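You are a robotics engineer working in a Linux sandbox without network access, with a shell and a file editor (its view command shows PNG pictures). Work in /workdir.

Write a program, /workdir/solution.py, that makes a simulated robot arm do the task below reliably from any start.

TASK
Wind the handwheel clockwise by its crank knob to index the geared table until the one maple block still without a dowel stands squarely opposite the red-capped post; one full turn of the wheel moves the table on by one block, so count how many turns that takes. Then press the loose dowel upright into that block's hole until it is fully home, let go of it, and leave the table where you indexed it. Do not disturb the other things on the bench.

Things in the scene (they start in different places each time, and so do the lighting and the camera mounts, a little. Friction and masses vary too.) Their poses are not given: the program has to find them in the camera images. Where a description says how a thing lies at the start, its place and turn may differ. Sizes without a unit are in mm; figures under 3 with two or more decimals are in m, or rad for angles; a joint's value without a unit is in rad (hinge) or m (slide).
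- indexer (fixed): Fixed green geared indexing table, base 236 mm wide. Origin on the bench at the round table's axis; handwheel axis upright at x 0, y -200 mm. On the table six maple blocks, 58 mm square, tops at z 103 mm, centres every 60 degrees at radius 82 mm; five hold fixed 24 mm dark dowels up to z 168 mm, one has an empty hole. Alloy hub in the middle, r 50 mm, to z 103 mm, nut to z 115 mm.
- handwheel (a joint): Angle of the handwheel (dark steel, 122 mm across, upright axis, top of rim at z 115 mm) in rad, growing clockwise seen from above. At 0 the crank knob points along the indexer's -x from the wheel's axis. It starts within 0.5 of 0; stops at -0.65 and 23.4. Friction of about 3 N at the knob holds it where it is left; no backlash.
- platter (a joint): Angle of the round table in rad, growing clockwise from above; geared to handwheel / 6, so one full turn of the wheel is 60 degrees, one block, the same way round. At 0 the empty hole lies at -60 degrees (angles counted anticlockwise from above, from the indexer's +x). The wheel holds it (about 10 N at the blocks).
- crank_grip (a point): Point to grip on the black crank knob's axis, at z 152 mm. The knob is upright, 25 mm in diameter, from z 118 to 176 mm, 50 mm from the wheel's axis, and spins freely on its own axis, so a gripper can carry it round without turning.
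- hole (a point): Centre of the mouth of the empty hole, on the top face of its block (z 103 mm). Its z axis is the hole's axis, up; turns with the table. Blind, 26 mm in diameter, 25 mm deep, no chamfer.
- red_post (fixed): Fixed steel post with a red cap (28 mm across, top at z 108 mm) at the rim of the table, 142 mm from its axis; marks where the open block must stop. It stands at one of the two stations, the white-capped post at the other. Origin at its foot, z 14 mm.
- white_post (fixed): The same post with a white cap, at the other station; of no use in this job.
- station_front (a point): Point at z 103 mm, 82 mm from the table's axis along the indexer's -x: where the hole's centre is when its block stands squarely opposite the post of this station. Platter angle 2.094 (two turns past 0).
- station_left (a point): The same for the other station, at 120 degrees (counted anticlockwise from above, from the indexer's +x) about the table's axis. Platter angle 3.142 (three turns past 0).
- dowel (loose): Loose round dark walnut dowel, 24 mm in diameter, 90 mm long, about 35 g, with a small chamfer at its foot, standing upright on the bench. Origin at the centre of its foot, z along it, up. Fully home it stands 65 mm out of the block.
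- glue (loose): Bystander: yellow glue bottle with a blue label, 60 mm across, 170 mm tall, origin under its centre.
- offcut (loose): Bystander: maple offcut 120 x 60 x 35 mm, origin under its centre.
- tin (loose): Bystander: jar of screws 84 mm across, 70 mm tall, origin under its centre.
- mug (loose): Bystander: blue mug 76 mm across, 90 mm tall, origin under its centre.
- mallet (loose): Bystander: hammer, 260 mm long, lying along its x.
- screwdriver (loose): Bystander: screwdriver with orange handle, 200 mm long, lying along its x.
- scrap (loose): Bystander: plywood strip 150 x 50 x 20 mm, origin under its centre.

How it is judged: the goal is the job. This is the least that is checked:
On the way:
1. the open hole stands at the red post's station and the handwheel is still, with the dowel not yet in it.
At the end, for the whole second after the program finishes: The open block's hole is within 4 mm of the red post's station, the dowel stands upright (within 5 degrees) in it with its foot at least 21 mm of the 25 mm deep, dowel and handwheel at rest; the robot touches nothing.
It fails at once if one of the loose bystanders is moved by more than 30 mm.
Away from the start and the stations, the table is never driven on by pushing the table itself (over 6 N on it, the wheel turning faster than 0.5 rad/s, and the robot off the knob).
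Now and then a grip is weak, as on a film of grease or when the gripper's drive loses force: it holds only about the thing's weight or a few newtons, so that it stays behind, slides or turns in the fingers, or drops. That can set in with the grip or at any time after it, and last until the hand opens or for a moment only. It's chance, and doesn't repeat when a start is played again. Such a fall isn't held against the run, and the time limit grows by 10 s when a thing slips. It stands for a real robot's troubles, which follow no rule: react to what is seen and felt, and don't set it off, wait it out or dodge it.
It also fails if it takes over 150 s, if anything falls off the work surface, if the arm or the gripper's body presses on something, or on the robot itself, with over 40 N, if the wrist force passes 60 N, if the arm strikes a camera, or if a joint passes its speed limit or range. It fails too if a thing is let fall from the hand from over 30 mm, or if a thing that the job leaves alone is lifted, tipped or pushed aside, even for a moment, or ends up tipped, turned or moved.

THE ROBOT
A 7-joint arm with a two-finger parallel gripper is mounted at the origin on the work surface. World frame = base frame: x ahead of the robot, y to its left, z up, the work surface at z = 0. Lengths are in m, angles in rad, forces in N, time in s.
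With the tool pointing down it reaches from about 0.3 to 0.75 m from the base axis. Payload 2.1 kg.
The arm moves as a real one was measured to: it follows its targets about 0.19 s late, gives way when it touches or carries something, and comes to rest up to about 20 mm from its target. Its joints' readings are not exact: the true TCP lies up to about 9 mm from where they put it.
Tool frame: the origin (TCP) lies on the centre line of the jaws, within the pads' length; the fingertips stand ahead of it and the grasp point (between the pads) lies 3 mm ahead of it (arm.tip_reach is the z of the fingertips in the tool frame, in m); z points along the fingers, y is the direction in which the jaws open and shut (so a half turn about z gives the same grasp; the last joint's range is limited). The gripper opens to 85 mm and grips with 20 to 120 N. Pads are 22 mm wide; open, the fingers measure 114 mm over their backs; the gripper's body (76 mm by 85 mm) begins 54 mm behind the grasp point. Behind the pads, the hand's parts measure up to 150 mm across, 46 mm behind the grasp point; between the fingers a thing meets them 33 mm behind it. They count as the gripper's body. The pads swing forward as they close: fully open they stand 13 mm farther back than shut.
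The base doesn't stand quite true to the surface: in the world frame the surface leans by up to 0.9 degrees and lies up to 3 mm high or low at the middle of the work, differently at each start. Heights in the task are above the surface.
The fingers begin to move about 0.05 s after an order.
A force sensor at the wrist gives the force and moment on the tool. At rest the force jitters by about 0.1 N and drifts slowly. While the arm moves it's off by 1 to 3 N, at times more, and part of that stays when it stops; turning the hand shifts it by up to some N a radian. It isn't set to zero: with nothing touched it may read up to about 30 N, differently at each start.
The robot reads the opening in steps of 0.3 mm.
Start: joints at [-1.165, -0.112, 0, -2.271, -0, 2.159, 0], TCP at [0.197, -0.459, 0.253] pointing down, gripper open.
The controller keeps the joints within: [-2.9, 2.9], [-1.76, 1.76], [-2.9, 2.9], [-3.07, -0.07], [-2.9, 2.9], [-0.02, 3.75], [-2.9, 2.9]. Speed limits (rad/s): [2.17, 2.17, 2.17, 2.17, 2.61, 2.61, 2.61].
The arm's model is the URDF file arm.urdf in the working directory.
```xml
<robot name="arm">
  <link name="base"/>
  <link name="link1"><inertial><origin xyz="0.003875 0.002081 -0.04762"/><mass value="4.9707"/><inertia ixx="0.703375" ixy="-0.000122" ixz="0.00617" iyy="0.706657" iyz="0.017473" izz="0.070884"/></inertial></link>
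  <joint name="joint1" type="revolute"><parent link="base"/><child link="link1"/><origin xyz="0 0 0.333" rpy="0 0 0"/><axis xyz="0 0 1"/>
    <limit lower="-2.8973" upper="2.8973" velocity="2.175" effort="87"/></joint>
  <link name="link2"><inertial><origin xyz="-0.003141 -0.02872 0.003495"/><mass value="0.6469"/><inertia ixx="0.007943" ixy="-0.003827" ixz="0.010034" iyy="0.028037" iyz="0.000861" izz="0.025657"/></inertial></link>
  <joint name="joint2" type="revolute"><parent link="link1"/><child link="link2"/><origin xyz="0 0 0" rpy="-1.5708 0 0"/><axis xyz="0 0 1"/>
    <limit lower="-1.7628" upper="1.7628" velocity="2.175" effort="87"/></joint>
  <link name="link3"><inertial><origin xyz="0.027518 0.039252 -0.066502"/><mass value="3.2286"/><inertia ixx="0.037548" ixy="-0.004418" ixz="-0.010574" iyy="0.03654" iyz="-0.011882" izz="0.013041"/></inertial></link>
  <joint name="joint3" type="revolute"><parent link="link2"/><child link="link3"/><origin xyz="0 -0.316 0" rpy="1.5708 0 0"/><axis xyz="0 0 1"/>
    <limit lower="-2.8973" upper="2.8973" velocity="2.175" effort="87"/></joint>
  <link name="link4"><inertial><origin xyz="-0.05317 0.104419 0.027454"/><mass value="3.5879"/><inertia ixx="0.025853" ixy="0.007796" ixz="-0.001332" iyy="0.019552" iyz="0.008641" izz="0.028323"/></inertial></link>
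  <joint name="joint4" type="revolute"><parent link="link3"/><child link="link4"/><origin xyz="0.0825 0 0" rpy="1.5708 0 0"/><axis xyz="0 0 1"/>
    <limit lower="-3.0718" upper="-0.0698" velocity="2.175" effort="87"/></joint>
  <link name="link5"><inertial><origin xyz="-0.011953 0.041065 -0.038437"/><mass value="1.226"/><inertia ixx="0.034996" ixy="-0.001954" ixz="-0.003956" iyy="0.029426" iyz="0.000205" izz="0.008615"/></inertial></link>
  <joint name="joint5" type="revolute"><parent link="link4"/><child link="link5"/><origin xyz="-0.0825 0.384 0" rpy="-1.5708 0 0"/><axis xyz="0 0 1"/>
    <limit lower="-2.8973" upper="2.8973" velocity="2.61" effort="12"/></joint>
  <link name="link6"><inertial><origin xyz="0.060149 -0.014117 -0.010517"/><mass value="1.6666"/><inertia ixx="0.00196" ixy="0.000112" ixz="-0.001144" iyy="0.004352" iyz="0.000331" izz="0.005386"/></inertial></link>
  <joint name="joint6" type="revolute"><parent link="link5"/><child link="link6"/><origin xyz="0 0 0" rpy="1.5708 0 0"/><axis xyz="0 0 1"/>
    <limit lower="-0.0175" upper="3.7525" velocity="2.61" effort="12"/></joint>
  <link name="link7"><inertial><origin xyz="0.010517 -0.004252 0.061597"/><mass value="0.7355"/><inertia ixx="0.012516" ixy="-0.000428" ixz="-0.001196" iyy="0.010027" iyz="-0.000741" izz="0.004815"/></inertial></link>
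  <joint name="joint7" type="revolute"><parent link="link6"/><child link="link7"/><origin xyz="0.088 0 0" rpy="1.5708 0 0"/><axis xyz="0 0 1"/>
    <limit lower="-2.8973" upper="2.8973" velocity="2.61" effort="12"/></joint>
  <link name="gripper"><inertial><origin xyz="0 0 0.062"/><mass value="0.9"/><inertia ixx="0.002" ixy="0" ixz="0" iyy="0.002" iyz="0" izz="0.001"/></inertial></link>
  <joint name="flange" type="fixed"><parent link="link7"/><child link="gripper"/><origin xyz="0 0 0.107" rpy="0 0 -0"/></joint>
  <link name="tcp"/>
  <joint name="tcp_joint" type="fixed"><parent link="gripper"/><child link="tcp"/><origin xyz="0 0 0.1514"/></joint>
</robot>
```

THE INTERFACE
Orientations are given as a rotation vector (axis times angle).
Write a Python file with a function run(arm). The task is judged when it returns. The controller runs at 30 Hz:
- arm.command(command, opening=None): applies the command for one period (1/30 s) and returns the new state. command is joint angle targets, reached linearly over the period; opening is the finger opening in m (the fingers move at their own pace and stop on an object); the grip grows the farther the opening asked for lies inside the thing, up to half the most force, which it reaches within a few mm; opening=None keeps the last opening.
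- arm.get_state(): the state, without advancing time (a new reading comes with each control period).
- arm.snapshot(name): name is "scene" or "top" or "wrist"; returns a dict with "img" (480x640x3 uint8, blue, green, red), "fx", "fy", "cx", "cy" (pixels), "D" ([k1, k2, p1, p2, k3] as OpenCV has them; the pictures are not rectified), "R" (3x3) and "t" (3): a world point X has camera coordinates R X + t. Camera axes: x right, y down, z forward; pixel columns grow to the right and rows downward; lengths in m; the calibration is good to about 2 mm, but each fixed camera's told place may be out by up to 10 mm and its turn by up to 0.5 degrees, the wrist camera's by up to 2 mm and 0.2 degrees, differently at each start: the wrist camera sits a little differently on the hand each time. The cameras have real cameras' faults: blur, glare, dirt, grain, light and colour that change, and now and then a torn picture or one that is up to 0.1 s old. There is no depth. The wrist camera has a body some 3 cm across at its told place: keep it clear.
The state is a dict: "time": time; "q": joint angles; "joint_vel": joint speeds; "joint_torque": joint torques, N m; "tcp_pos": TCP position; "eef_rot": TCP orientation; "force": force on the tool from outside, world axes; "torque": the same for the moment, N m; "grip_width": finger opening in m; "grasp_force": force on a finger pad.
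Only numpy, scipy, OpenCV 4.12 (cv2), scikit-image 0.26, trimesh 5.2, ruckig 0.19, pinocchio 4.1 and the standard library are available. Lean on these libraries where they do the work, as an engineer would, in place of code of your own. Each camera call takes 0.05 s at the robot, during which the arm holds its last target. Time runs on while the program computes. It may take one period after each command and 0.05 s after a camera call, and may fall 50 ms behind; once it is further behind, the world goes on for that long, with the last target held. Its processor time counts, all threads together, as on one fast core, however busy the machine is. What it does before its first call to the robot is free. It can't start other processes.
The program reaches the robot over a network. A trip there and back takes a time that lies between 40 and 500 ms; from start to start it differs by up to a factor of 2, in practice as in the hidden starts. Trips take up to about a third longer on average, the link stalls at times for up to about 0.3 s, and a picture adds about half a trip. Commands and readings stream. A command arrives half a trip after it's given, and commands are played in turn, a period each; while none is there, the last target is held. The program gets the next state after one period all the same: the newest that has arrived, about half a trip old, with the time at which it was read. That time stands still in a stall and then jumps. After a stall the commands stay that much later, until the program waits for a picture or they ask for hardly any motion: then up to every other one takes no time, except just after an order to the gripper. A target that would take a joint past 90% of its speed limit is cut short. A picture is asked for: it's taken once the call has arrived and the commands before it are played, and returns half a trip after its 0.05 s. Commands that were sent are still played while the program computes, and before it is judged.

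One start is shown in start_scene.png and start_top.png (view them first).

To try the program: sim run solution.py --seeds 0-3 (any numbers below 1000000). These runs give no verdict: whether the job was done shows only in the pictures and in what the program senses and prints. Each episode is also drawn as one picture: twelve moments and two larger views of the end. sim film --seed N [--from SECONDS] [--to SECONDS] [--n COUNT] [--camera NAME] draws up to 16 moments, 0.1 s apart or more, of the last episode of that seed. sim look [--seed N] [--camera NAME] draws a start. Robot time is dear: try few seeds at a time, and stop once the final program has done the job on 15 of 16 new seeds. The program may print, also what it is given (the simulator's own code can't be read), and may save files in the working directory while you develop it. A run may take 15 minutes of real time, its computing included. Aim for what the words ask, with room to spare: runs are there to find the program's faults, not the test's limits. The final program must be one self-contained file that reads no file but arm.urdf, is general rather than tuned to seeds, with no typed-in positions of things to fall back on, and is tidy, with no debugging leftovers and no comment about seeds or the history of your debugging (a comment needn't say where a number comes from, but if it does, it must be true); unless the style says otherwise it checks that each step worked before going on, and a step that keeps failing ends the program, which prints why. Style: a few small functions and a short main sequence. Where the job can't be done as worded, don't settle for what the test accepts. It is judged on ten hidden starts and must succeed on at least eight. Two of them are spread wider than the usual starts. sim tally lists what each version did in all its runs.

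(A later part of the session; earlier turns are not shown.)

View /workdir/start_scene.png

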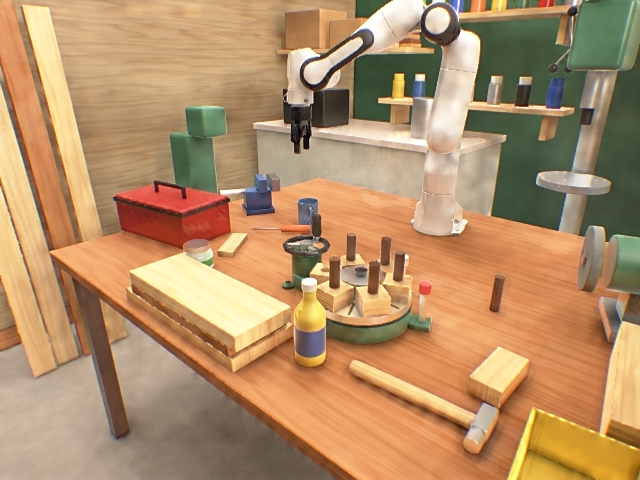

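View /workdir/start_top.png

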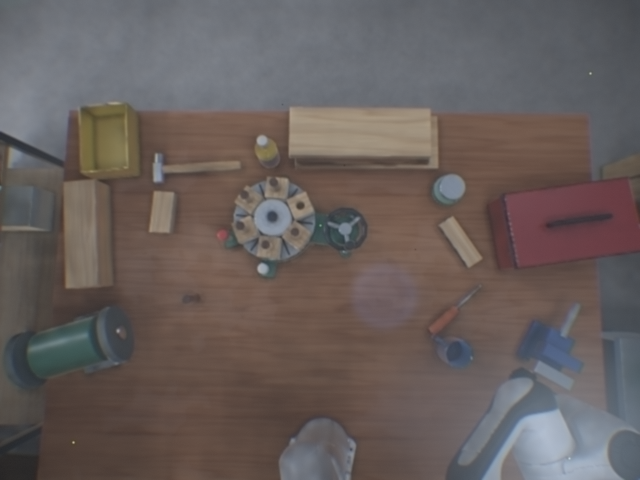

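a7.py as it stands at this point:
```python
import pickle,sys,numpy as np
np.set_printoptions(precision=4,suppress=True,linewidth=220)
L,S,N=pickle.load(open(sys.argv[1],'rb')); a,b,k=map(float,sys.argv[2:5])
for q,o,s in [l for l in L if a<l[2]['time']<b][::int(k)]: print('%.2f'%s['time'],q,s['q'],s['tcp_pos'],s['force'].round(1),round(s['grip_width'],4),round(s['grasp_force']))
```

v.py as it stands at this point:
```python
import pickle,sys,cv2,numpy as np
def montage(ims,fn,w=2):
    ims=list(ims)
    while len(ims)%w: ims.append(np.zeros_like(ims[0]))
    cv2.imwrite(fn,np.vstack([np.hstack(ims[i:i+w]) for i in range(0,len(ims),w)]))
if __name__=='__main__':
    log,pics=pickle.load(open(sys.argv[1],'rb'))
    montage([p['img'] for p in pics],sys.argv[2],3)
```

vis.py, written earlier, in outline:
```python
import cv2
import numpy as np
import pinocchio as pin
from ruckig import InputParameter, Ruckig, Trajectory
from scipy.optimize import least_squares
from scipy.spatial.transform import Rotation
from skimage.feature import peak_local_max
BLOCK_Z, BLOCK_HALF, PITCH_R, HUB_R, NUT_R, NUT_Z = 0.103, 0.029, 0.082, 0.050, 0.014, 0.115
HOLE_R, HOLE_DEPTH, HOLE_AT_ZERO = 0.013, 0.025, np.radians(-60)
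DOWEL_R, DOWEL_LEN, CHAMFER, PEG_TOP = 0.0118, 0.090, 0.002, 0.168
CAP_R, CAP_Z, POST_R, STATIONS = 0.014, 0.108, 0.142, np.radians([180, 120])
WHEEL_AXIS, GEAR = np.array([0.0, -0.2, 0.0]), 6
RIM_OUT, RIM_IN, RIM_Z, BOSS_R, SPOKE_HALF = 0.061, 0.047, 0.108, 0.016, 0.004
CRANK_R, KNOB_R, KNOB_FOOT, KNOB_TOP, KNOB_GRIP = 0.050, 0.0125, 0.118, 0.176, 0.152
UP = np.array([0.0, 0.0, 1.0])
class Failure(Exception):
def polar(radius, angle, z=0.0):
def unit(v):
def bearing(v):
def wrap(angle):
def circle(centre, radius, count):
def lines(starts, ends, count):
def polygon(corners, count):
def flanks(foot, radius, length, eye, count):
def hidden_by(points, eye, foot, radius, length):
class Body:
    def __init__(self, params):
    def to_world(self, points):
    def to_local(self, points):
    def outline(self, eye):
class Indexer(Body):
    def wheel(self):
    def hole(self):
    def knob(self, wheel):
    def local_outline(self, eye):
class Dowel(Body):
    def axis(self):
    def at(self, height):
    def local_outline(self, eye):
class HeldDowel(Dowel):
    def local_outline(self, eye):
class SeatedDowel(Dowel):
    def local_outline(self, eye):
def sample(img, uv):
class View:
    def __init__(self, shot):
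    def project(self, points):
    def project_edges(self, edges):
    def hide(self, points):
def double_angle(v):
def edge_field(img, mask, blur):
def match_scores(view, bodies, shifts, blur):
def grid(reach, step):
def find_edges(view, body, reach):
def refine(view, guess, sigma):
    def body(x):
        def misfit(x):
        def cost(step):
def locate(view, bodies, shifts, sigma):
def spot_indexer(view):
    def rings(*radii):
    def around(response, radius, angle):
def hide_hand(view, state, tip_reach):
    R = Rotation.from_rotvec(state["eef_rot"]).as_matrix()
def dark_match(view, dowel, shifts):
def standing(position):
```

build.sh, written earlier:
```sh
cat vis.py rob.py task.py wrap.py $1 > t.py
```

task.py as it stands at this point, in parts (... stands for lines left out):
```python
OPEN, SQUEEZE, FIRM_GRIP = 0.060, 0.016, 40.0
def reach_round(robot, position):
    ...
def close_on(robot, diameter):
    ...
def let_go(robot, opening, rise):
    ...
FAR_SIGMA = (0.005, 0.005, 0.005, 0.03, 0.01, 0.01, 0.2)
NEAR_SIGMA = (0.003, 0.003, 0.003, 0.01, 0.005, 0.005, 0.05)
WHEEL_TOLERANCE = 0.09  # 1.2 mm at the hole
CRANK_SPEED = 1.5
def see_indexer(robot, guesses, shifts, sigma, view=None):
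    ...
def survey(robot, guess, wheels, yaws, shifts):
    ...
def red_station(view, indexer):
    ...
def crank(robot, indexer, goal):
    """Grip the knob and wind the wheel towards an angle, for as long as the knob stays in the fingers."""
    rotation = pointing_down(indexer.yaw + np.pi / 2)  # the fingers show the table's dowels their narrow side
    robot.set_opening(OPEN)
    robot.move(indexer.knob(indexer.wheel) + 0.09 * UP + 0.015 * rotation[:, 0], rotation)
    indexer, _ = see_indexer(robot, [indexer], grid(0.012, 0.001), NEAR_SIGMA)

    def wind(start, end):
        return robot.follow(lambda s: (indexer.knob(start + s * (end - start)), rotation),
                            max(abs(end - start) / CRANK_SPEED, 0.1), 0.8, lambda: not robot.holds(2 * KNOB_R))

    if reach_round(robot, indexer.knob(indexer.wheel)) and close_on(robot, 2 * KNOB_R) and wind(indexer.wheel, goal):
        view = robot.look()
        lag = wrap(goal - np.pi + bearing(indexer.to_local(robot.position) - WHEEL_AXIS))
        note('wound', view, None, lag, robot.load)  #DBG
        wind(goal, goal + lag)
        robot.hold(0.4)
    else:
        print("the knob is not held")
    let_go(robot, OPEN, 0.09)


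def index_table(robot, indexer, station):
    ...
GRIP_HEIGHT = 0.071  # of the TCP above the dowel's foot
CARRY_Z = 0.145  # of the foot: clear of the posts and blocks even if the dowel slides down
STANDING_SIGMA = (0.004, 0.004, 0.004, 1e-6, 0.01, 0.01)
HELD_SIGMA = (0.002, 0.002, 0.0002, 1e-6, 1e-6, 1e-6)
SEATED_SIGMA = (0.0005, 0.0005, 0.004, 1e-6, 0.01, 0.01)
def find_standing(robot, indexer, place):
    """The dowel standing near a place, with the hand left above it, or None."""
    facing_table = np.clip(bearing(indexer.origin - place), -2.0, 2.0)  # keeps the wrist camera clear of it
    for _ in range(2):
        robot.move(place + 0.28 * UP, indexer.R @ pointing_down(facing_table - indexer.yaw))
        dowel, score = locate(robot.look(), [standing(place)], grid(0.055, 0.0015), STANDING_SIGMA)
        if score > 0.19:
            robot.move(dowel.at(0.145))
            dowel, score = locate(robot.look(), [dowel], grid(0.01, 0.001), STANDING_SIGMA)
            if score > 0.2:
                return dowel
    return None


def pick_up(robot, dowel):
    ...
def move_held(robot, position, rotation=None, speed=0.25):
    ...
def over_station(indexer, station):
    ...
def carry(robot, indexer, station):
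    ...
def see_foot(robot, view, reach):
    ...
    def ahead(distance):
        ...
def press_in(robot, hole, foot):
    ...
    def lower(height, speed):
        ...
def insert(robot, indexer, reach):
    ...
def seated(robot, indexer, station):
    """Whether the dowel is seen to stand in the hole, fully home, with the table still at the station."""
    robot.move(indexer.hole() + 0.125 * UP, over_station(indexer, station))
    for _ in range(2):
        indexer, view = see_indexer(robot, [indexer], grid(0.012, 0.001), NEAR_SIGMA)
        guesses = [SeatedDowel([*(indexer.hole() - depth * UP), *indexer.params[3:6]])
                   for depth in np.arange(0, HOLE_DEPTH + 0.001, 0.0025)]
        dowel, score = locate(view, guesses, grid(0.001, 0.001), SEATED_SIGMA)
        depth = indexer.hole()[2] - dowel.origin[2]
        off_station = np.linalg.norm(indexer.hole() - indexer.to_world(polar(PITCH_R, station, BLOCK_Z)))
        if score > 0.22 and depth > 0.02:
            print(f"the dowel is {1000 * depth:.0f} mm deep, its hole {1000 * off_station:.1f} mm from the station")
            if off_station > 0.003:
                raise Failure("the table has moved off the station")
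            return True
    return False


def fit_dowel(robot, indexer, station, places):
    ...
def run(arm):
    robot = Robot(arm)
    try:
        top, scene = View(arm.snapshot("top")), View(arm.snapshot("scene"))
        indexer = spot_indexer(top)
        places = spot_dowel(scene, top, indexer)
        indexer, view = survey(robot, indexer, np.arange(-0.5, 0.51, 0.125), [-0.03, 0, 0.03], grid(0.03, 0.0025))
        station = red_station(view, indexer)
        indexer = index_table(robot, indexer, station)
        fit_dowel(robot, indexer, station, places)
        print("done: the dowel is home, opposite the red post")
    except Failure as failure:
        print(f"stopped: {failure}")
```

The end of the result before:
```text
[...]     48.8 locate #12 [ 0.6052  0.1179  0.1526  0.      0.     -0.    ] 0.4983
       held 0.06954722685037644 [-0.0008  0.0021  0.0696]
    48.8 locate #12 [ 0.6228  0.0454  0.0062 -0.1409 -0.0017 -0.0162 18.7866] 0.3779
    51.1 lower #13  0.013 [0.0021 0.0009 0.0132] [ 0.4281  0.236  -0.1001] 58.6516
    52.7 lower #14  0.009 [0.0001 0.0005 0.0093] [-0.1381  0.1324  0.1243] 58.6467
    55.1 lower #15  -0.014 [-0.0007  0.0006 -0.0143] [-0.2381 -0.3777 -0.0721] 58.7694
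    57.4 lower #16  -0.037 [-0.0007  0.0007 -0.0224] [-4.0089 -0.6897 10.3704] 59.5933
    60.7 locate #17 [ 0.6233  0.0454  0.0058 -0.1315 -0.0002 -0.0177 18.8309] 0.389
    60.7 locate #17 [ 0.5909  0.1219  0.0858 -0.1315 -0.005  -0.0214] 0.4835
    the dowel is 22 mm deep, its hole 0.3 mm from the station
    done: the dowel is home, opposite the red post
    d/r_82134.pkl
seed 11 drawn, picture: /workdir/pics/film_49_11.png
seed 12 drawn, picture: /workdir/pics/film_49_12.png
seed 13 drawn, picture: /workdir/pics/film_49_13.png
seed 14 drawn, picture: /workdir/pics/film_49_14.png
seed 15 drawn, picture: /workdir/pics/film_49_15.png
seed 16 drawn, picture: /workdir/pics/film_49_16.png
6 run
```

```bash
cd /workdir; python a7.py d/r_38124.pkl 13 27 7 | cut -c1-6,65-; cat > ends.py <<'E'
import sys,re,cv2; from v import montage
f=re.findall(r'picture: (\S+)',open(sys.argv[1]).read()); ims=[]
for x in f:
    im=cv2.imread(x); im=cv2.resize(im[675:],None,fx=.8,fy=.8,interpolation=cv2.INTER_AREA); cv2.putText(im,x.split('_')[-1],(100,30),0,1,(0,255,255),2); ims.append(im)
montage(ims,'m0.png',2)
E
python ends.py o2.txt
```

View /workdir/m0.png

```text
13.45 [-0.1523 -0.13    0.0002 -2.5862 -0.003   2.4533 -1.4361] [ 0.43   -0.0662  0.1533] [-7.1  5.3 -5.4] 0.0601 0
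13.66 [-0.1523 -0.13    0.0002 -2.5861 -0.003   2.4532 -1.4361] [ 0.43   -0.0662  0.1533] [-7.   5.2 -5.5] 0.0601 0
13.93 [-0.1523 -0.13    0.0002 -2.5862 -0.003   2.4533 -1.4361] [ 0.43   -0.0662  0.1533] [-7.1  5.2 -5.5] 0.0493 0
14.14 [-0.1523 -0.1341  0.0003 -2.5898 -0.0035  2.4506 -1.4353] [ 0.4282 -0.0659  0.1534] [-11.5   6.6   1.2] 0.0238 62
15.02 [-0.1523 -0.1346  0.0003 -2.5905 -0.0034  2.4516 -1.4353] [ 0.4282 -0.0659  0.1535] [-10.8   6.6  -1.6] 0.0238 62
15.28 [-0.1523 -0.1346  0.0003 -2.5905 -0.0034  2.4516 -1.4353] [ 0.4282 -0.0659  0.1535] [-10.8   6.7  -1.6] 0.0238 62
15.51 [-0.1523 -0.1346  0.0003 -2.5905 -0.0035  2.4516 -1.4353] [ 0.4282 -0.0659  0.1535] [-11.    6.6  -1.6] 0.0238 62
15.75 [-0.1522 -0.135   0.0003 -2.591  -0.0035  2.4522 -1.4353] [ 0.4282 -0.0659  0.1535] [-10.1   5.7  -3.5] 0.0238 61
15.98 [-0.1514 -0.1355  0.0003 -2.5918 -0.0035  2.4534 -1.4324] [ 0.4282 -0.0655  0.1535] [-10.6   1.9  -3.4] 0.0238 61
16.16 [-0.1396 -0.1356  0.0003 -2.5915 -0.0035  2.4522 -1.4175] [ 0.4288 -0.0605  0.1535] [-9.3  1.3 -5.9] 0.0238 61
16.45 [-0.0922 -0.1207  0.0003 -2.575  -0.0035  2.4516 -1.372 ] [ 0.4367 -0.0406  0.1535] [-10.1   3.6  -6.4] 0.0238 61
16.67 [-0.0647 -0.0927  0.0003 -2.5419 -0.0034  2.4444 -1.3461] [ 0.4473 -0.0292  0.1536] [-11.7   4.5  -6.1] 0.0238 61
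16.89 [-0.046  -0.055   0.0003 -2.4961 -0.0034  2.4346 -1.3299] [ 0.4614 -0.0215  0.1537] [-10.4   6.6  -5.8] 0.0238 61
17.15 [-0.0423 -0.0049  0.0041 -2.4337 -0.0035  2.4222 -1.3287] [ 0.4804 -0.0187  0.1539] [-10.1   8.1  -6.3] 0.0238 61
17.36 [-0.048   0.0364  0.0041 -2.3807 -0.0034  2.4117 -1.334 ] [ 0.4963 -0.0222  0.1541] [-9.8  7.8 -6. ] 0.0238 61
17.55 [-0.0621  0.0702  0.0041 -2.336  -0.0034  2.4023 -1.3488] [ 0.5094 -0.0299  0.1543] [-8.2  8.7 -6.5] 0.0238 61
17.63 [-0.0704  0.0831  0.0041 -2.3189 -0.0034  2.3988 -1.3574] [ 0.5142 -0.0345  0.1543] [-7.9  8.2 -6. ] 0.0238 61
18.07 [-0.1273  0.1236  0.0041 -2.2636 -0.0034  2.3865 -1.4143] [ 0.5277 -0.0656  0.1546] [-7.   8.3 -6.4] 0.0238 61
18.30 [-0.153   0.1254  0.0041 -2.2613 -0.0035  2.3873 -1.4398] [ 0.5268 -0.0793  0.1547] [-8.1  8.3 -5.9] 0.0238 61
18.43 [-0.1666  0.1235  0.0041 -2.2637 -0.0034  2.3873 -1.4537] [ 0.5249 -0.0864  0.1547] [-8.4  8.9 -4.5] 0.0238 61
18.75 [-0.2045  0.1026  0.0041 -2.2925 -0.0034  2.3958 -1.4922] [ 0.5134 -0.1046  0.1547] [-6.9  9.5 -3.6] 0.0238 61
19.02 [-0.2289  0.0701  0.0041 -2.3379 -0.0034  2.4138 -1.516 ] [ 0.4993 -0.1145  0.1546] [-4.4  7.8 -5.2] 0.0238 60
19.23 [-0.2431  0.0364  0.0041 -2.3834 -0.0034  2.4289 -1.5277] [ 0.4856 -0.1187  0.1544] [-3.6  4.5 -4.4] 0.0238 60
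19.44 [-0.2453  0.0002 -0.0008 -2.4309 -0.0035  2.442  -1.5277] [ 0.4716 -0.1188  0.1543] [-4.3  1.3 -5.6] 0.0238 60
19.62 [-0.2444 -0.0332 -0.0016 -2.4727 -0.0034  2.4488 -1.5269] [ 0.459  -0.1156  0.1541] [-5.   0.5 -4.5] 0.0238 60
19.95 [-0.221  -0.0939 -0.0016 -2.5449 -0.0044  2.4544 -1.4989] [ 0.4384 -0.0996  0.1538] [-8.8 -0.9 -4.7] 0.0238 60
20.18 [-0.1855 -0.1248 -0.0015 -2.5799 -0.005   2.4543 -1.4621] [ 0.4298 -0.0818  0.1536] [-11.2  -0.7  -3.1] 0.0238 61
20.38 [-0.1508 -0.1336 -0.0016 -2.5893 -0.0051  2.4507 -1.4273] [ 0.4284 -0.0662  0.1535] [-14.3   0.5   2.7] 0.0238 62
20.63 [-0.1016 -0.1257 -0.0016 -2.5799 -0.0051  2.4486 -1.3819] [ 0.4338 -0.0454  0.1535] [-8.2  1.2 -8.1] 0.0238 61
20.77 [-0.0817 -0.1134 -0.0016 -2.5662 -0.0051  2.4484 -1.363 ] [ 0.4393 -0.0371  0.1535] [-10.5   3.2  -6.7] 0.0238 61
21.11 [-0.047  -0.0634 -0.0016 -2.5062 -0.0051  2.4361 -1.3313] [ 0.4582 -0.0228  0.1537] [-11.5   6.   -6.3] 0.0238 61
21.33 [-0.0405 -0.0204  0.002  -2.4531 -0.0051  2.4255 -1.3276] [ 0.4744 -0.0188  0.1538] [-10.6   7.9  -6.4] 0.0238 61
21.57 [-0.0438  0.0266  0.0026 -2.3934 -0.0051  2.4143 -1.3304] [ 0.4926 -0.0208  0.154 ] [-9.8  7.7 -6.1] 0.0238 61
21.76 [-0.0559  0.062   0.0027 -2.347  -0.0051  2.4048 -1.3432] [ 0.5062 -0.0275  0.1542] [-9.4  8.6 -6.1] 0.0238 61
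22.03 [-0.0854  0.1018  0.0026 -2.2937 -0.0051  2.3936 -1.3734] [ 0.5211 -0.0438  0.1545] [-8.2  9.3 -5.9] 0.0238 61
22.25 [-0.1152  0.1204  0.0026 -2.268  -0.0051  2.3874 -1.403 ] [ 0.527  -0.0601  0.1546] [-6.8  8.2 -6.4] 0.0238 61
22.51 [-0.1515  0.1246  0.0026 -2.2627 -0.0051  2.3894 -1.4394] [ 0.5268 -0.0795  0.1547] [-7.5  8.7 -4.4] 0.0238 61
22.74 [-0.1816  0.1173  0.0026 -2.2722 -0.0051  2.3895 -1.4693] [ 0.5209 -0.0948  0.1547] [-8.7  9.  -4.8] 0.0238 61
22.93 [-0.2014  0.1039  0.0026 -2.2907 -0.0051  2.3949 -1.4898] [ 0.5139 -0.1041  0.1546] [-6.6  9.5 -3.6] 0.0238 61
23.22 [-0.2279  0.0688  0.0026 -2.3396 -0.0051  2.414  -1.5158] [ 0.4987 -0.1148  0.1546] [-5.1  7.4 -4.9] 0.0238 60
23.46 [-0.2429  0.0306  0.0027 -2.3912 -0.0051  2.431  -1.5272] [ 0.4833 -0.1189  0.1544] [-2.7  4.4 -5.4] 0.0238 60
23.64 [-0.2442 -0.0014 -0.0016 -2.4329 -0.005   2.4423 -1.5271] [ 0.471  -0.1187  0.1542] [-4.6  1.5 -5.1] 0.0238 60
23.90 [-0.2402 -0.0507 -0.0022 -2.494  -0.0051  2.4517 -1.522 ] [ 0.4528 -0.1125  0.154 ] [-5.8  0.3 -4.4] 0.0238 60
24.14 [-0.2204 -0.0937 -0.0022 -2.5446 -0.0051  2.4544 -1.4987] [ 0.4385 -0.0997  0.1538] [-8.2 -0.5 -4.9] 0.0238 60
24.37 [-0.1876 -0.1234 -0.0022 -2.5783 -0.0051  2.4544 -1.4651] [ 0.4301 -0.0831  0.1536] [-11.    1.   -5.1] 0.0238 61
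24.49 [-0.1675 -0.1319 -0.0022 -2.5879 -0.0051  2.4544 -1.446 ] [ 0.4285 -0.0739  0.1535] [-13.1   2.   -1.2] 0.0238 61
25.48 [-0.1407 -0.1351 -0.0022 -2.5915 -0.0051  2.4537 -1.4209] [ 0.4289 -0.0622  0.1535] [-17.6   3.2   2.2] 0.0238 61
25.72 [-0.1407 -0.1351 -0.0023 -2.5915 -0.0051  2.4536 -1.4209] [ 0.4289 -0.0622  0.1535] [-17.7   3.2   2.3] 0.0238 61
25.93 [-0.1408 -0.1351 -0.0023 -2.5915 -0.0051  2.4537 -1.4209] [ 0.4289 -0.0622  0.1535] [-17.6   3.1   2.3] 0.0238 61
26.18 [-0.1392 -0.1351 -0.0022 -2.5915 -0.0051  2.4532 -1.4191] [ 0.4289 -0.0615  0.1534] [-15.6   2.8   1.4] 0.0238 61
26.41 [-0.1316 -0.1352 -0.0023 -2.5914 -0.0051  2.4527 -1.4125] [ 0.4292 -0.0583  0.1534] [-11.3   2.3  -2.6] 0.0238 61
26.59 [-0.1274 -0.1351 -0.0023 -2.5912 -0.0051  2.4528 -1.409 ] [ 0.4296 -0.0564  0.1535] [-8.2  2.1 -6.7] 0.0238 61
26.90 [-0.1266 -0.135  -0.0022 -2.5911 -0.0051  2.4528 -1.4083] [ 0.4297 -0.0561  0.1535] [-8.4  2.1 -6.5] 0.0238 61
```

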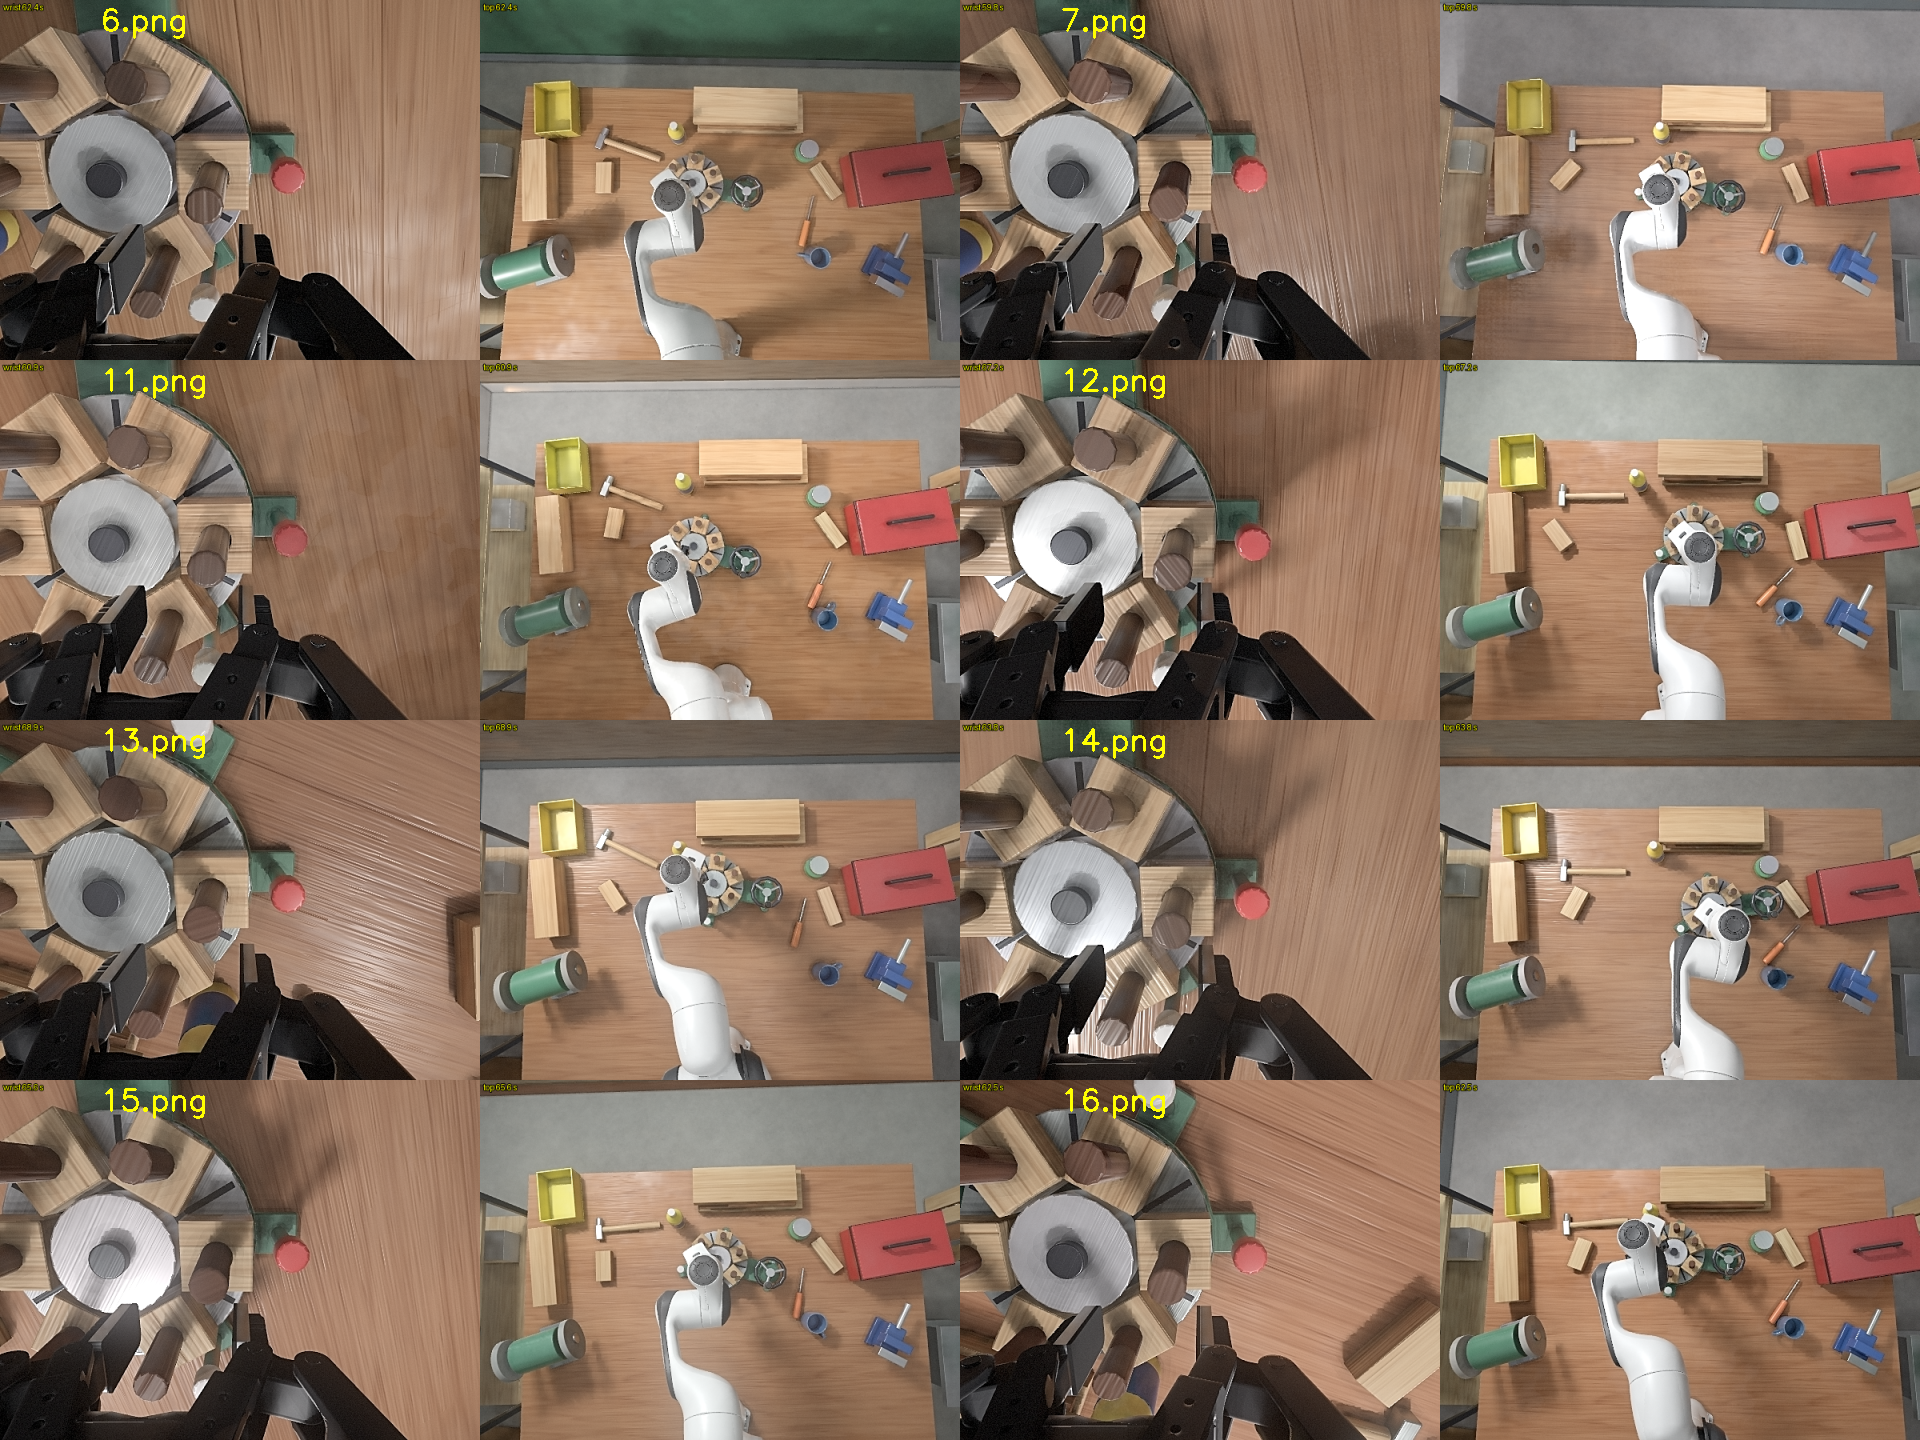

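```bash
cd /workdir; cat > a16.py <<'E'
import pickle; from vis import *; from v import montage
t,s=pickle.load(open('d/st_13353.pkl','rb')); T,S=View(t),View(s)
a=cv2.resize(T.img[220:420,0:220].astype(np.uint8),None,fx=4,fy=4); b=cv2.resize(S.img[170:370,420:640].astype(np.uint8),None,fx=4,fy=4)
for im,V,o in((a,T,(0,220)),(b,S,(420,170))):
    for P,c in [((0.42,0.47,0),(0,255,0)),((0.33,0.55,0),(255,0,0)),((0.25,0.6,0),(0,0,255))]:
        for z in np.arange(0,.31,.05):
            p=(V.project(np.array(P)+z*UP)-o)*4; cv2.circle(im,tuple(p.astype(int)),4,c,-1)
montage([a,b],'m0.png')
E
python a16.py
```

View /workdir/m0.png

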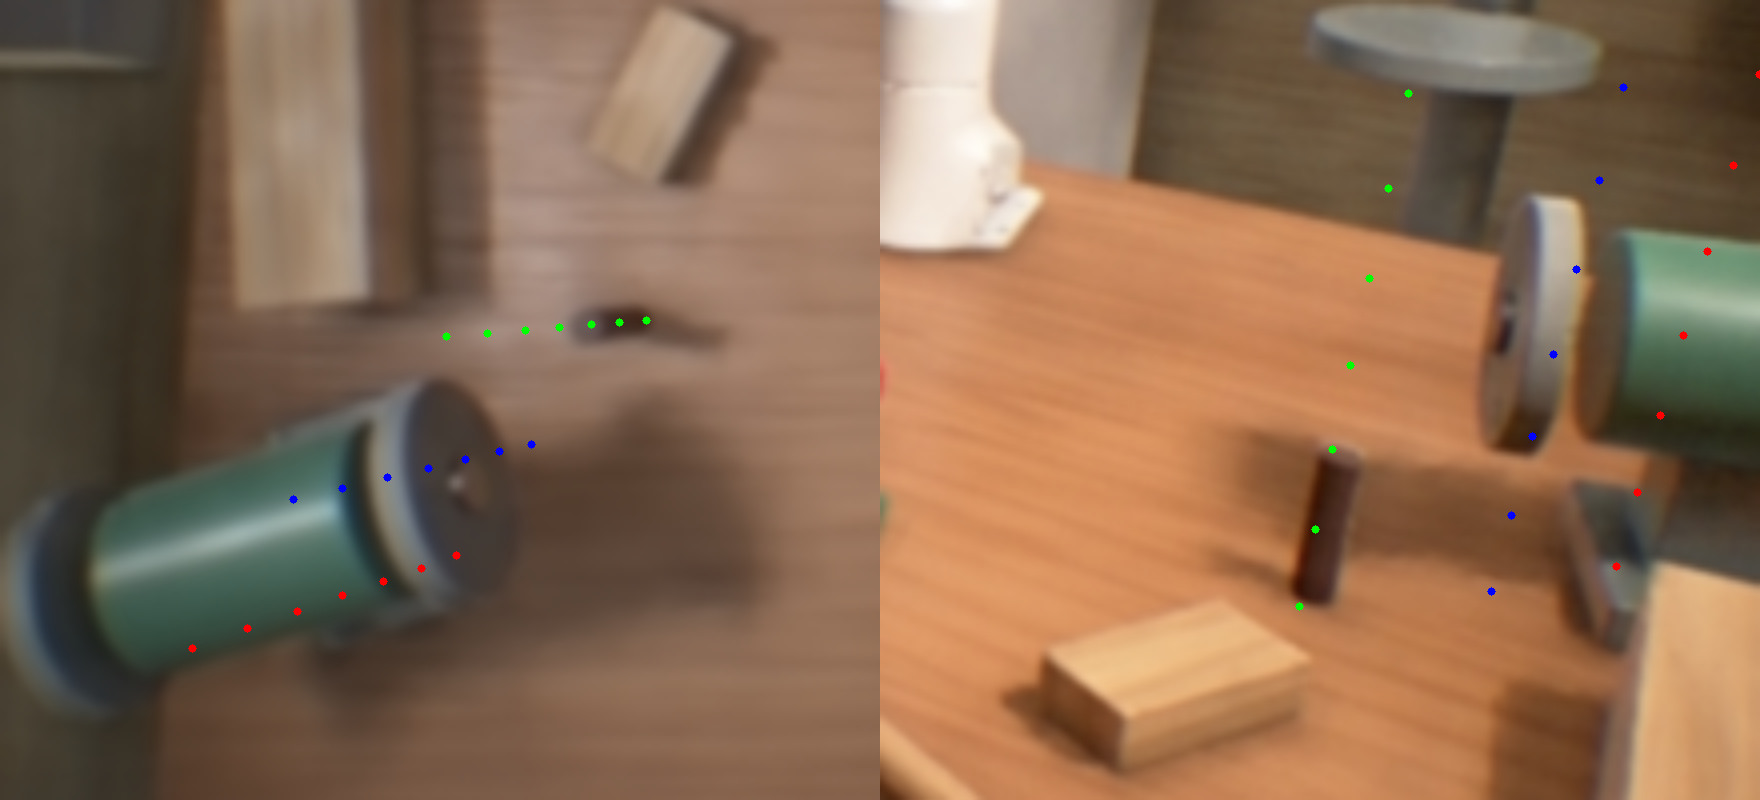

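```bash
cd /workdir; python - <<'E'
s=open('task.py').read()
s=s.replace('''    facing_table = np.clip(bearing(indexer.origin - place), -2.0, 2.0)  # keeps the wrist camera clear of it
''','''    # The wrist camera goes on the table's side, clear of the machines round the bench, if there is room.
    outward = indexer.to_local(place)
    yaw = bearing(outward if np.linalg.norm(outward[:2]) > 0.25 else -outward)
''').replace("indexer.R @ pointing_down(facing_table - indexer.yaw)","indexer.R @ pointing_down(np.clip(yaw, -1.9, 2.5))")
s=s.replace("robot.move(indexer.knob(indexer.wheel) + 0.09 * UP + 0.015 * rotation[:, 0], rotation)","robot.move(indexer.to_world(WHEEL_AXIS + (KNOB_GRIP + 0.1) * UP) + 0.025 * rotation[:, 0], rotation)")
s=s.replace("grid(0.03, 0.0025)","grid(0.04, 0.0025)").replace("score > 0.22 and depth > 0.02:","score > 0.22 and depth > 0.018:")
open('task.py','w').write(s)
E
cat > inj.py <<'E'

# fault injection, test only
_cnt=dict(k=0,c=0,p=0)
_step=Robot.step; _carry=carry; _crank=crank; _pick=pick_up
def crank(robot,indexer,goal):
    _cnt['k']+=1; lim={1:int(150+abs(indexer.origin[1])*7000)%100+50,2:130}.get(_cnt['k']); n=[0]
    def step(self,q):
        if self.opening==SQUEEZE:
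            n[0]+=1
            if lim and n[0]>lim: self.opening=0.034
        _step(self,q)
    Robot.step=step; _crank(robot,indexer,goal); Robot.step=_step
def carry(robot,indexer,station):
    _cnt['c']+=1
    if _cnt['c']==1:   # stays behind
        robot.set_opening(0.03,.3); robot.move(robot.pose()[0]+.055*UP,speed=.1); robot.set_opening(SQUEEZE,.2)
    else:              # slides down in the fingers
        slide=0.009 if station>3 else 0.022
        robot.set_opening(0.03,.5); robot.move(robot.pose()[0]+slide*UP,speed=.1); robot.hold(.5); robot.set_opening(SQUEEZE,.5); robot.look(); print('INJECT slide',slide)
    return _carry(robot,indexer,station)
E
sh build.sh inj.py; sim run t.py --seeds 22-24 > o3.txt; grep -v "cands\|redness" o3.txt | cut -c1-150
```

```text
seed 22: ran (116.97 s, 5.91 s of it while the program computed)
  peaks (forces smoothed over 0.04 s; joint_speed as a share of its limit): {'wrist_N': 18.39, 'joint_speed': 0.49}
  printed:
    5.9 locate #2 [ 0.6113  0.0424  0.0006 -0.0039 -0.0128 -0.0024 -0.1821] 0.436
    winding 2.03 turns
    10.6 locate #3 [ 0.6095  0.0448  0.0004 -0.0013 -0.0202 -0.0028 -0.1725] 0.4351
    14.2 at #4  [-0.0012 -0.0002 -0.0022] [-0.26    0.0509  0.293 ]
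    15.7 grip #5  0.0238 62.1619
    the knob is not held
    23.6 locate #6 [ 0.6109  0.0418  0.0007 -0.0056 -0.0195 -0.0008  2.5065] 0.4348
    winding 1.60 turns
    27.2 locate #7 [ 0.6097  0.0447  0.0003 -0.0024 -0.0205 -0.0007  2.4802] 0.4294
    30.5 at #8  [-0.0003  0.0005 -0.0028] [ 0.0606 -0.0153  0.0267]
    32.1 grip #9  0.0238 62.2858
    the knob is not held
    41.1 locate #10 [ 0.6107  0.0416  0.0005 -0.0053 -0.0187 -0.0001  6.8907] 0.4249
    winding 0.90 turns
    44.9 locate #11 [ 0.6088  0.0445 -0.0005  0.0016 -0.0219  0.0016  6.8708] 0.3788
    48.3 at #12  [-0.0008  0.0011 -0.0022] [ 0.296   0.1113 -0.0317]
    49.9 grip #13  0.0238 61.1984
    55.7 wound #14  0.1153 [-1.8641 -3.0816  0.3573]
    61.9 locate #15 [ 0.6106  0.042   0.0004 -0.0054 -0.016   0.0025 12.5523] 0.4306
    66.0 locate #16 [ 0.4972  0.2363  0.0009 -0.      0.0015 -0.0063] 0.3153
    68.4 locate #17 [ 0.4964  0.2367  0.0006 -0.      0.0007 -0.0097] 0.2754
    71.4 at #18  [-0.      0.0005 -0.0003] [-0.0886 -0.0728  0.0908]
    71.4 locate #18 [ 0.4961  0.2367  0.0002  0.      0.004  -0.0089] 0.2539
    73.0 grip #19  0.0226 58.68
    the dowel has slipped
    78.2 locate #20 [ 0.4958  0.2358  0.0032 -0.     -0.0013 -0.0083] 0.286
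    80.6 locate #21 [ 0.4948  0.2361  0.0017 -0.     -0.0022 -0.0089] 0.2979
    83.5 at #22  [-0.0001  0.0001 -0.0014] [0.0515 0.069  0.0426]
    83.5 locate #22 [ 0.4949  0.236   0.0005  0.      0.0018 -0.0134] 0.2568
    85.1 grip #23  0.0226 58.5729
    INJECT slide 0.009
    94.5 locate #25 [ 0.529   0.0579  0.1437 -0.     -0.     -0.    ] 0.4204
       held 0.07115886894856024 [-0.0032  0.0008  0.0712]
    94.5 locate #25 [ 0.6121  0.0489  0.0012  0.0046 -0.0078  0.0002 12.6286] 0.3219
    96.9 lower #26  0.013 [-0.     -0.0007  0.012 ] [-0.0443 -0.2264  0.1408] 58.6794
    99.5 lower #27  -0.014 [ 0.0009 -0.0007  0.0085] [-6.2864 -0.7225 17.714 ] 60.6384
    the dowel has caught on the rim
    102.7 locate #28 [ 0.5332  0.0666  0.1358  0.     -0.      0.    ] 0.5433
       held 0.07974310171143036 [-0.0011  0.0017  0.0798]
    102.7 locate #28 [ 0.6119  0.0505  0.0004  0.0111  0.0006  0.0017 12.6274] 0.3229
    105.0 lower #29  0.013 [ 0.0008 -0.0004  0.0125] [-0.0695  0.3888  0.345 ] 58.6806
    106.7 lower #30  0.009 [ 0.0003 -0.0003  0.009 ] [-0.0333 -0.1609 -0.0656] 58.6809
    109.2 lower #31  -0.014 [ 0.0003 -0.0002 -0.014 ] [ 0.1369  0.1066 -0.0156] 58.6808
    111.7 lower #32  -0.037 [ 0.0005 -0.0003 -0.0235] [-3.6501 -0.3024 10.3402] 59.6404
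    115.0 locate #33 [ 0.6131  0.051  -0.0013  0.0138  0.003  -0.0016 12.6284] 0.3309
    115.0 locate #33 [ 0.5313  0.0509  0.0809  0.0138  0.0132 -0.0121] 0.4672
    the dowel is 21 mm deep, its hole 0.8 mm from the station
    done: the dowel is home, opposite the red post
    d/r_73716.pkl
seed 23: ran (116.56 s, 4.92 s of it while the program computed)
  peaks (forces smoothed over 0.04 s; joint_speed as a share of its limit): {'wrist_N': 11.93, 'joint_speed': 0.49}
  printed:
    5.7 locate #2 [ 0.5684 -0.0118  0.0084 -0.2499 -0.0106 -0.0213 -0.0432] 0.4506
    winding 3.01 turns
    9.9 locate #3 [ 0.568  -0.009   0.0076 -0.2466 -0.0117 -0.0244 -0.0465] 0.4481
    13.5 at #4  [-0.0011  0.0005 -0.0014] [ 0.2025  0.1653 -0.1917]
    15.0 grip #5  0.0238 60.9073
    the knob is not held
    22.5 locate #6 [ 0.5687 -0.0127  0.0086 -0.2509 -0.0166 -0.0243  2.2098] 0.4369
    winding 2.65 turns
    26.1 locate #7 [ 0.5683 -0.0094  0.0075 -0.2489 -0.0154 -0.0242  2.202 ] 0.4597
    29.5 at #8  [-0.0006  0.0001 -0.0017] [0.0848 0.1205 0.17  ]
    31.1 grip #9  0.0238 61.3396
    the knob is not held
    40.1 locate #10 [ 0.5684 -0.0127  0.0082 -0.2522 -0.0184 -0.0203  6.5905] 0.4465
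    winding 1.95 turns
    43.8 locate #11 [ 0.5678 -0.0091  0.0071 -0.2479 -0.0131 -0.0204  6.6113] 0.4235
    47.3 at #12  [-0.0009  0.0011 -0.0014] [ 0.2206 -0.0056  0.0743]
    48.9 grip #13  0.0238 61.3954
    59.2 wound #14  0.1003 [-2.9817 -2.6192  0.3377]
    65.3 locate #15 [ 0.5687 -0.0118  0.0082 -0.2499 -0.0095 -0.0231 18.8221] 0.4492
    69.5 locate #16 [ 0.5135  0.2305  0.0076 -0.     -0.0102 -0.0164] 0.4815
    72.2 locate #17 [ 0.5127  0.2313  0.0073  0.     -0.0076 -0.0176] 0.4788
    75.1 at #18  [-0.0004  0.     -0.0019] [-0.0603  0.1165  0.1098]
    75.1 locate #18 [ 0.5122  0.2318  0.0064  0.     -0.0049 -0.0171] 0.4414
    76.8 grip #19  0.0226 58.5819
    the dowel has slipped
    84.7 locate #20 [ 0.5125  0.2267  0.0053  0.     -0.0091 -0.0239] 0.3229
    87.1 locate #21 [ 0.5111  0.2281  0.0054  0.     -0.0089 -0.0238] 0.3608
    90.1 at #22  [-0.0005 -0.     -0.0018] [ 0.0721 -0.0032 -0.2467]
    90.1 locate #22 [ 0.5106  0.2271  0.0011  0.      0.0049 -0.0225] 0.3068
    91.7 grip #23  0.0226 58.6175
    INJECT slide 0.022
    100.3 locate #25 [ 0.5625  0.0644  0.1497 -0.     -0.     -0.    ] 0.1724
    100.3 locate #25 [ 0.5638  0.0638  0.1225  0.     -0.      0.    ] 0.4854
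       held 0.07364394008271671 [-0.0003  0.0052  0.101 ]
    100.3 locate #25 [ 0.5709 -0.0079  0.0067 -0.2373  0.0006 -0.0227 18.8813] 0.3894
    102.7 lower #26  0.013 [0.0032 0.0013 0.0125] [ 0.2301 -0.0839  0.1012] 58.679
    104.5 lower #27  0.009 [0.0003 0.0009 0.0087] [-0.219  -0.0345  0.3375] 58.6837
    106.2 lower #28  0.006 [-0.0006  0.0008  0.0064] [ 0.2357  0.0763 -0.0233] 58.683
    108.7 lower #29  -0.014 [ 0.0008  0.0002 -0.0143] [-0.0765 -0.1276 -0.113 ] 58.7802
    111.2 lower #30  -0.037 [ 0.0019 -0.     -0.0312] [-0.9931 -0.1461  3.5527] 59.131
    114.7 locate #31 [ 0.5709 -0.0074  0.0072 -0.238   0.0018 -0.0245 18.8849] 0.3709
    114.7 locate #31 [ 0.5467  0.0717  0.0852 -0.238   0.0017 -0.0262] 0.3862
    the dowel is 24 mm deep, its hole 0.5 mm from the station
    done: the dowel is home, opposite the red post
    d/r_22205.pkl
seed 24: ran (117.05 s, 5.25 s of it while the program computed)
  peaks (forces smoothed over 0.04 s; joint_speed as a share of its limit): {'wrist_N': 14.92, 'joint_speed': 0.48}
  printed:
    5.6 locate #2 [ 0.5982 -0.0548  0.0039 -0.0708  0.0056 -0.0101 -0.4464] 0.4465
    winding 3.07 turns
    9.9 locate #3 [ 0.6028 -0.0525  0.0025 -0.0701  0.0029 -0.0226 -0.4618] 0.3967
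    13.4 at #4  [-0.0016 -0.0005 -0.0024] [ 0.038 -0.027  0.106]
    14.9 grip #5  0.0238 63.8081
    the knob is not held
    22.4 locate #6 [ 0.5987 -0.0564  0.0033 -0.0724 -0.0047 -0.019   2.2156] 0.4426
    winding 2.65 turns
    26.3 locate #7 [ 0.603  -0.0531  0.0014 -0.0722 -0.0029 -0.0199  2.2049] 0.3911
    29.5 at #8  [-0.0001  0.001  -0.0028] [ 0.0997 -0.0043 -0.0986]
    31.2 grip #9  0.0238 62.847
    the knob is not held
    40.3 locate #10 [ 0.5987 -0.0559  0.003  -0.072   0.0007 -0.0172  6.4734] 0.4421
    winding 1.97 turns
    44.0 locate #11 [ 0.6025 -0.0531  0.0015 -0.0719 -0.0033 -0.0153  6.4998] 0.3286
    47.3 at #12  [-0.001   0.0002 -0.0023] [-0.0612  0.166   0.2316]
    48.9 grip #13  0.0238 63.9519
    59.1 wound #14  0.1377 [-3.9082 -3.1316  0.6946]
    65.2 locate #15 [ 0.5991 -0.0557  0.0028 -0.072   0.0031 -0.0215 18.8508] 0.4459
    69.2 locate #16 [ 0.6004  0.2593  0.0063  0.     -0.0021 -0.0244] 0.5746
    71.6 locate #17 [ 0.5989  0.2609  0.0077  0.      0.0058 -0.0244] 0.5753
    74.5 at #18  [ 0.0012  0.001  -0.0014] [0.044  0.0223 0.0115]
    74.5 locate #18 [ 0.5982  0.2616  0.0072  0.      0.007  -0.023 ] 0.4719
    76.4 grip #19  0.0226 58.6442
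    the dowel has slipped
    81.8 locate #20 [ 0.6066  0.2594  0.0065 -0.     -0.0011 -0.0236] 0.6199
    84.1 locate #21 [ 0.605   0.261   0.0076  0.      0.0052 -0.0239] 0.5787
    87.0 at #22  [ 0.0019  0.0009 -0.0011] [ 0.0724 -0.2439 -0.1585]
    87.0 locate #22 [ 0.6043  0.2616  0.0073  0.      0.0058 -0.0227] 0.4835
    88.6 grip #23  0.0226 58.6518
    INJECT slide 0.022
    96.7 locate #25 [ 0.5837  0.0177  0.1478 -0.     -0.      0.    ] 0.2525
       held 0.07068008738952569 [0.0026 0.0064 0.0708]
    96.7 locate #25 [ 0.6036 -0.0518  0.0026 -0.0721  0.0122 -0.0242 18.8501] 0.3404
    99.2 lower #26  0.013 [ 0.0099 -0.0009  0.0249] [ 1.2695 -0.7942  5.3248] 59.2847
    the dowel has caught on the rim
    102.5 locate #27 [ 0.5845  0.0239  0.1228  0.     -0.     -0.    ] 0.5739
       held 0.09569686035398671 [-0.0004  0.0049  0.0957]
    102.5 locate #27 [ 0.6038 -0.0514  0.0025 -0.0703  0.0165 -0.0242 18.8459] 0.3586
    104.8 lower #28  0.013 [0.0021 0.0012 0.0136] [0.466  0.109  0.0388] 58.746
    106.7 lower #29  0.009 [-0.0003 -0.0001  0.0093] [-0.1857 -0.0206 -0.04  ] 58.7463
    109.2 lower #30  -0.014 [ 0.     -0.0001 -0.0141] [-0.2108 -0.0142  0.2349] 58.7444
    111.7 lower #31  -0.037 [ 0.0011  0.     -0.0253] [-2.1663  0.4781  7.702 ] 59.4958
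    115.1 locate #32 [ 0.6032 -0.0514  0.0031 -0.0594  0.0137 -0.0238 18.9359] 0.3342
    115.1 locate #32 [ 0.5661  0.0207  0.0824 -0.0594  0.0093 -0.0264] 0.5027
    the dowel is 24 mm deep, its hole 1.2 mm from the station
    done: the dowel is home, opposite the red post
    d/r_13678.pkl
seed 22 drawn, picture: /workdir/pics/film_52_22.png
seed 23 drawn, picture: /workdir/pics/film_52_23.png
seed 24 drawn, picture: /workdir/pics/film_52_24.png
3 run
```

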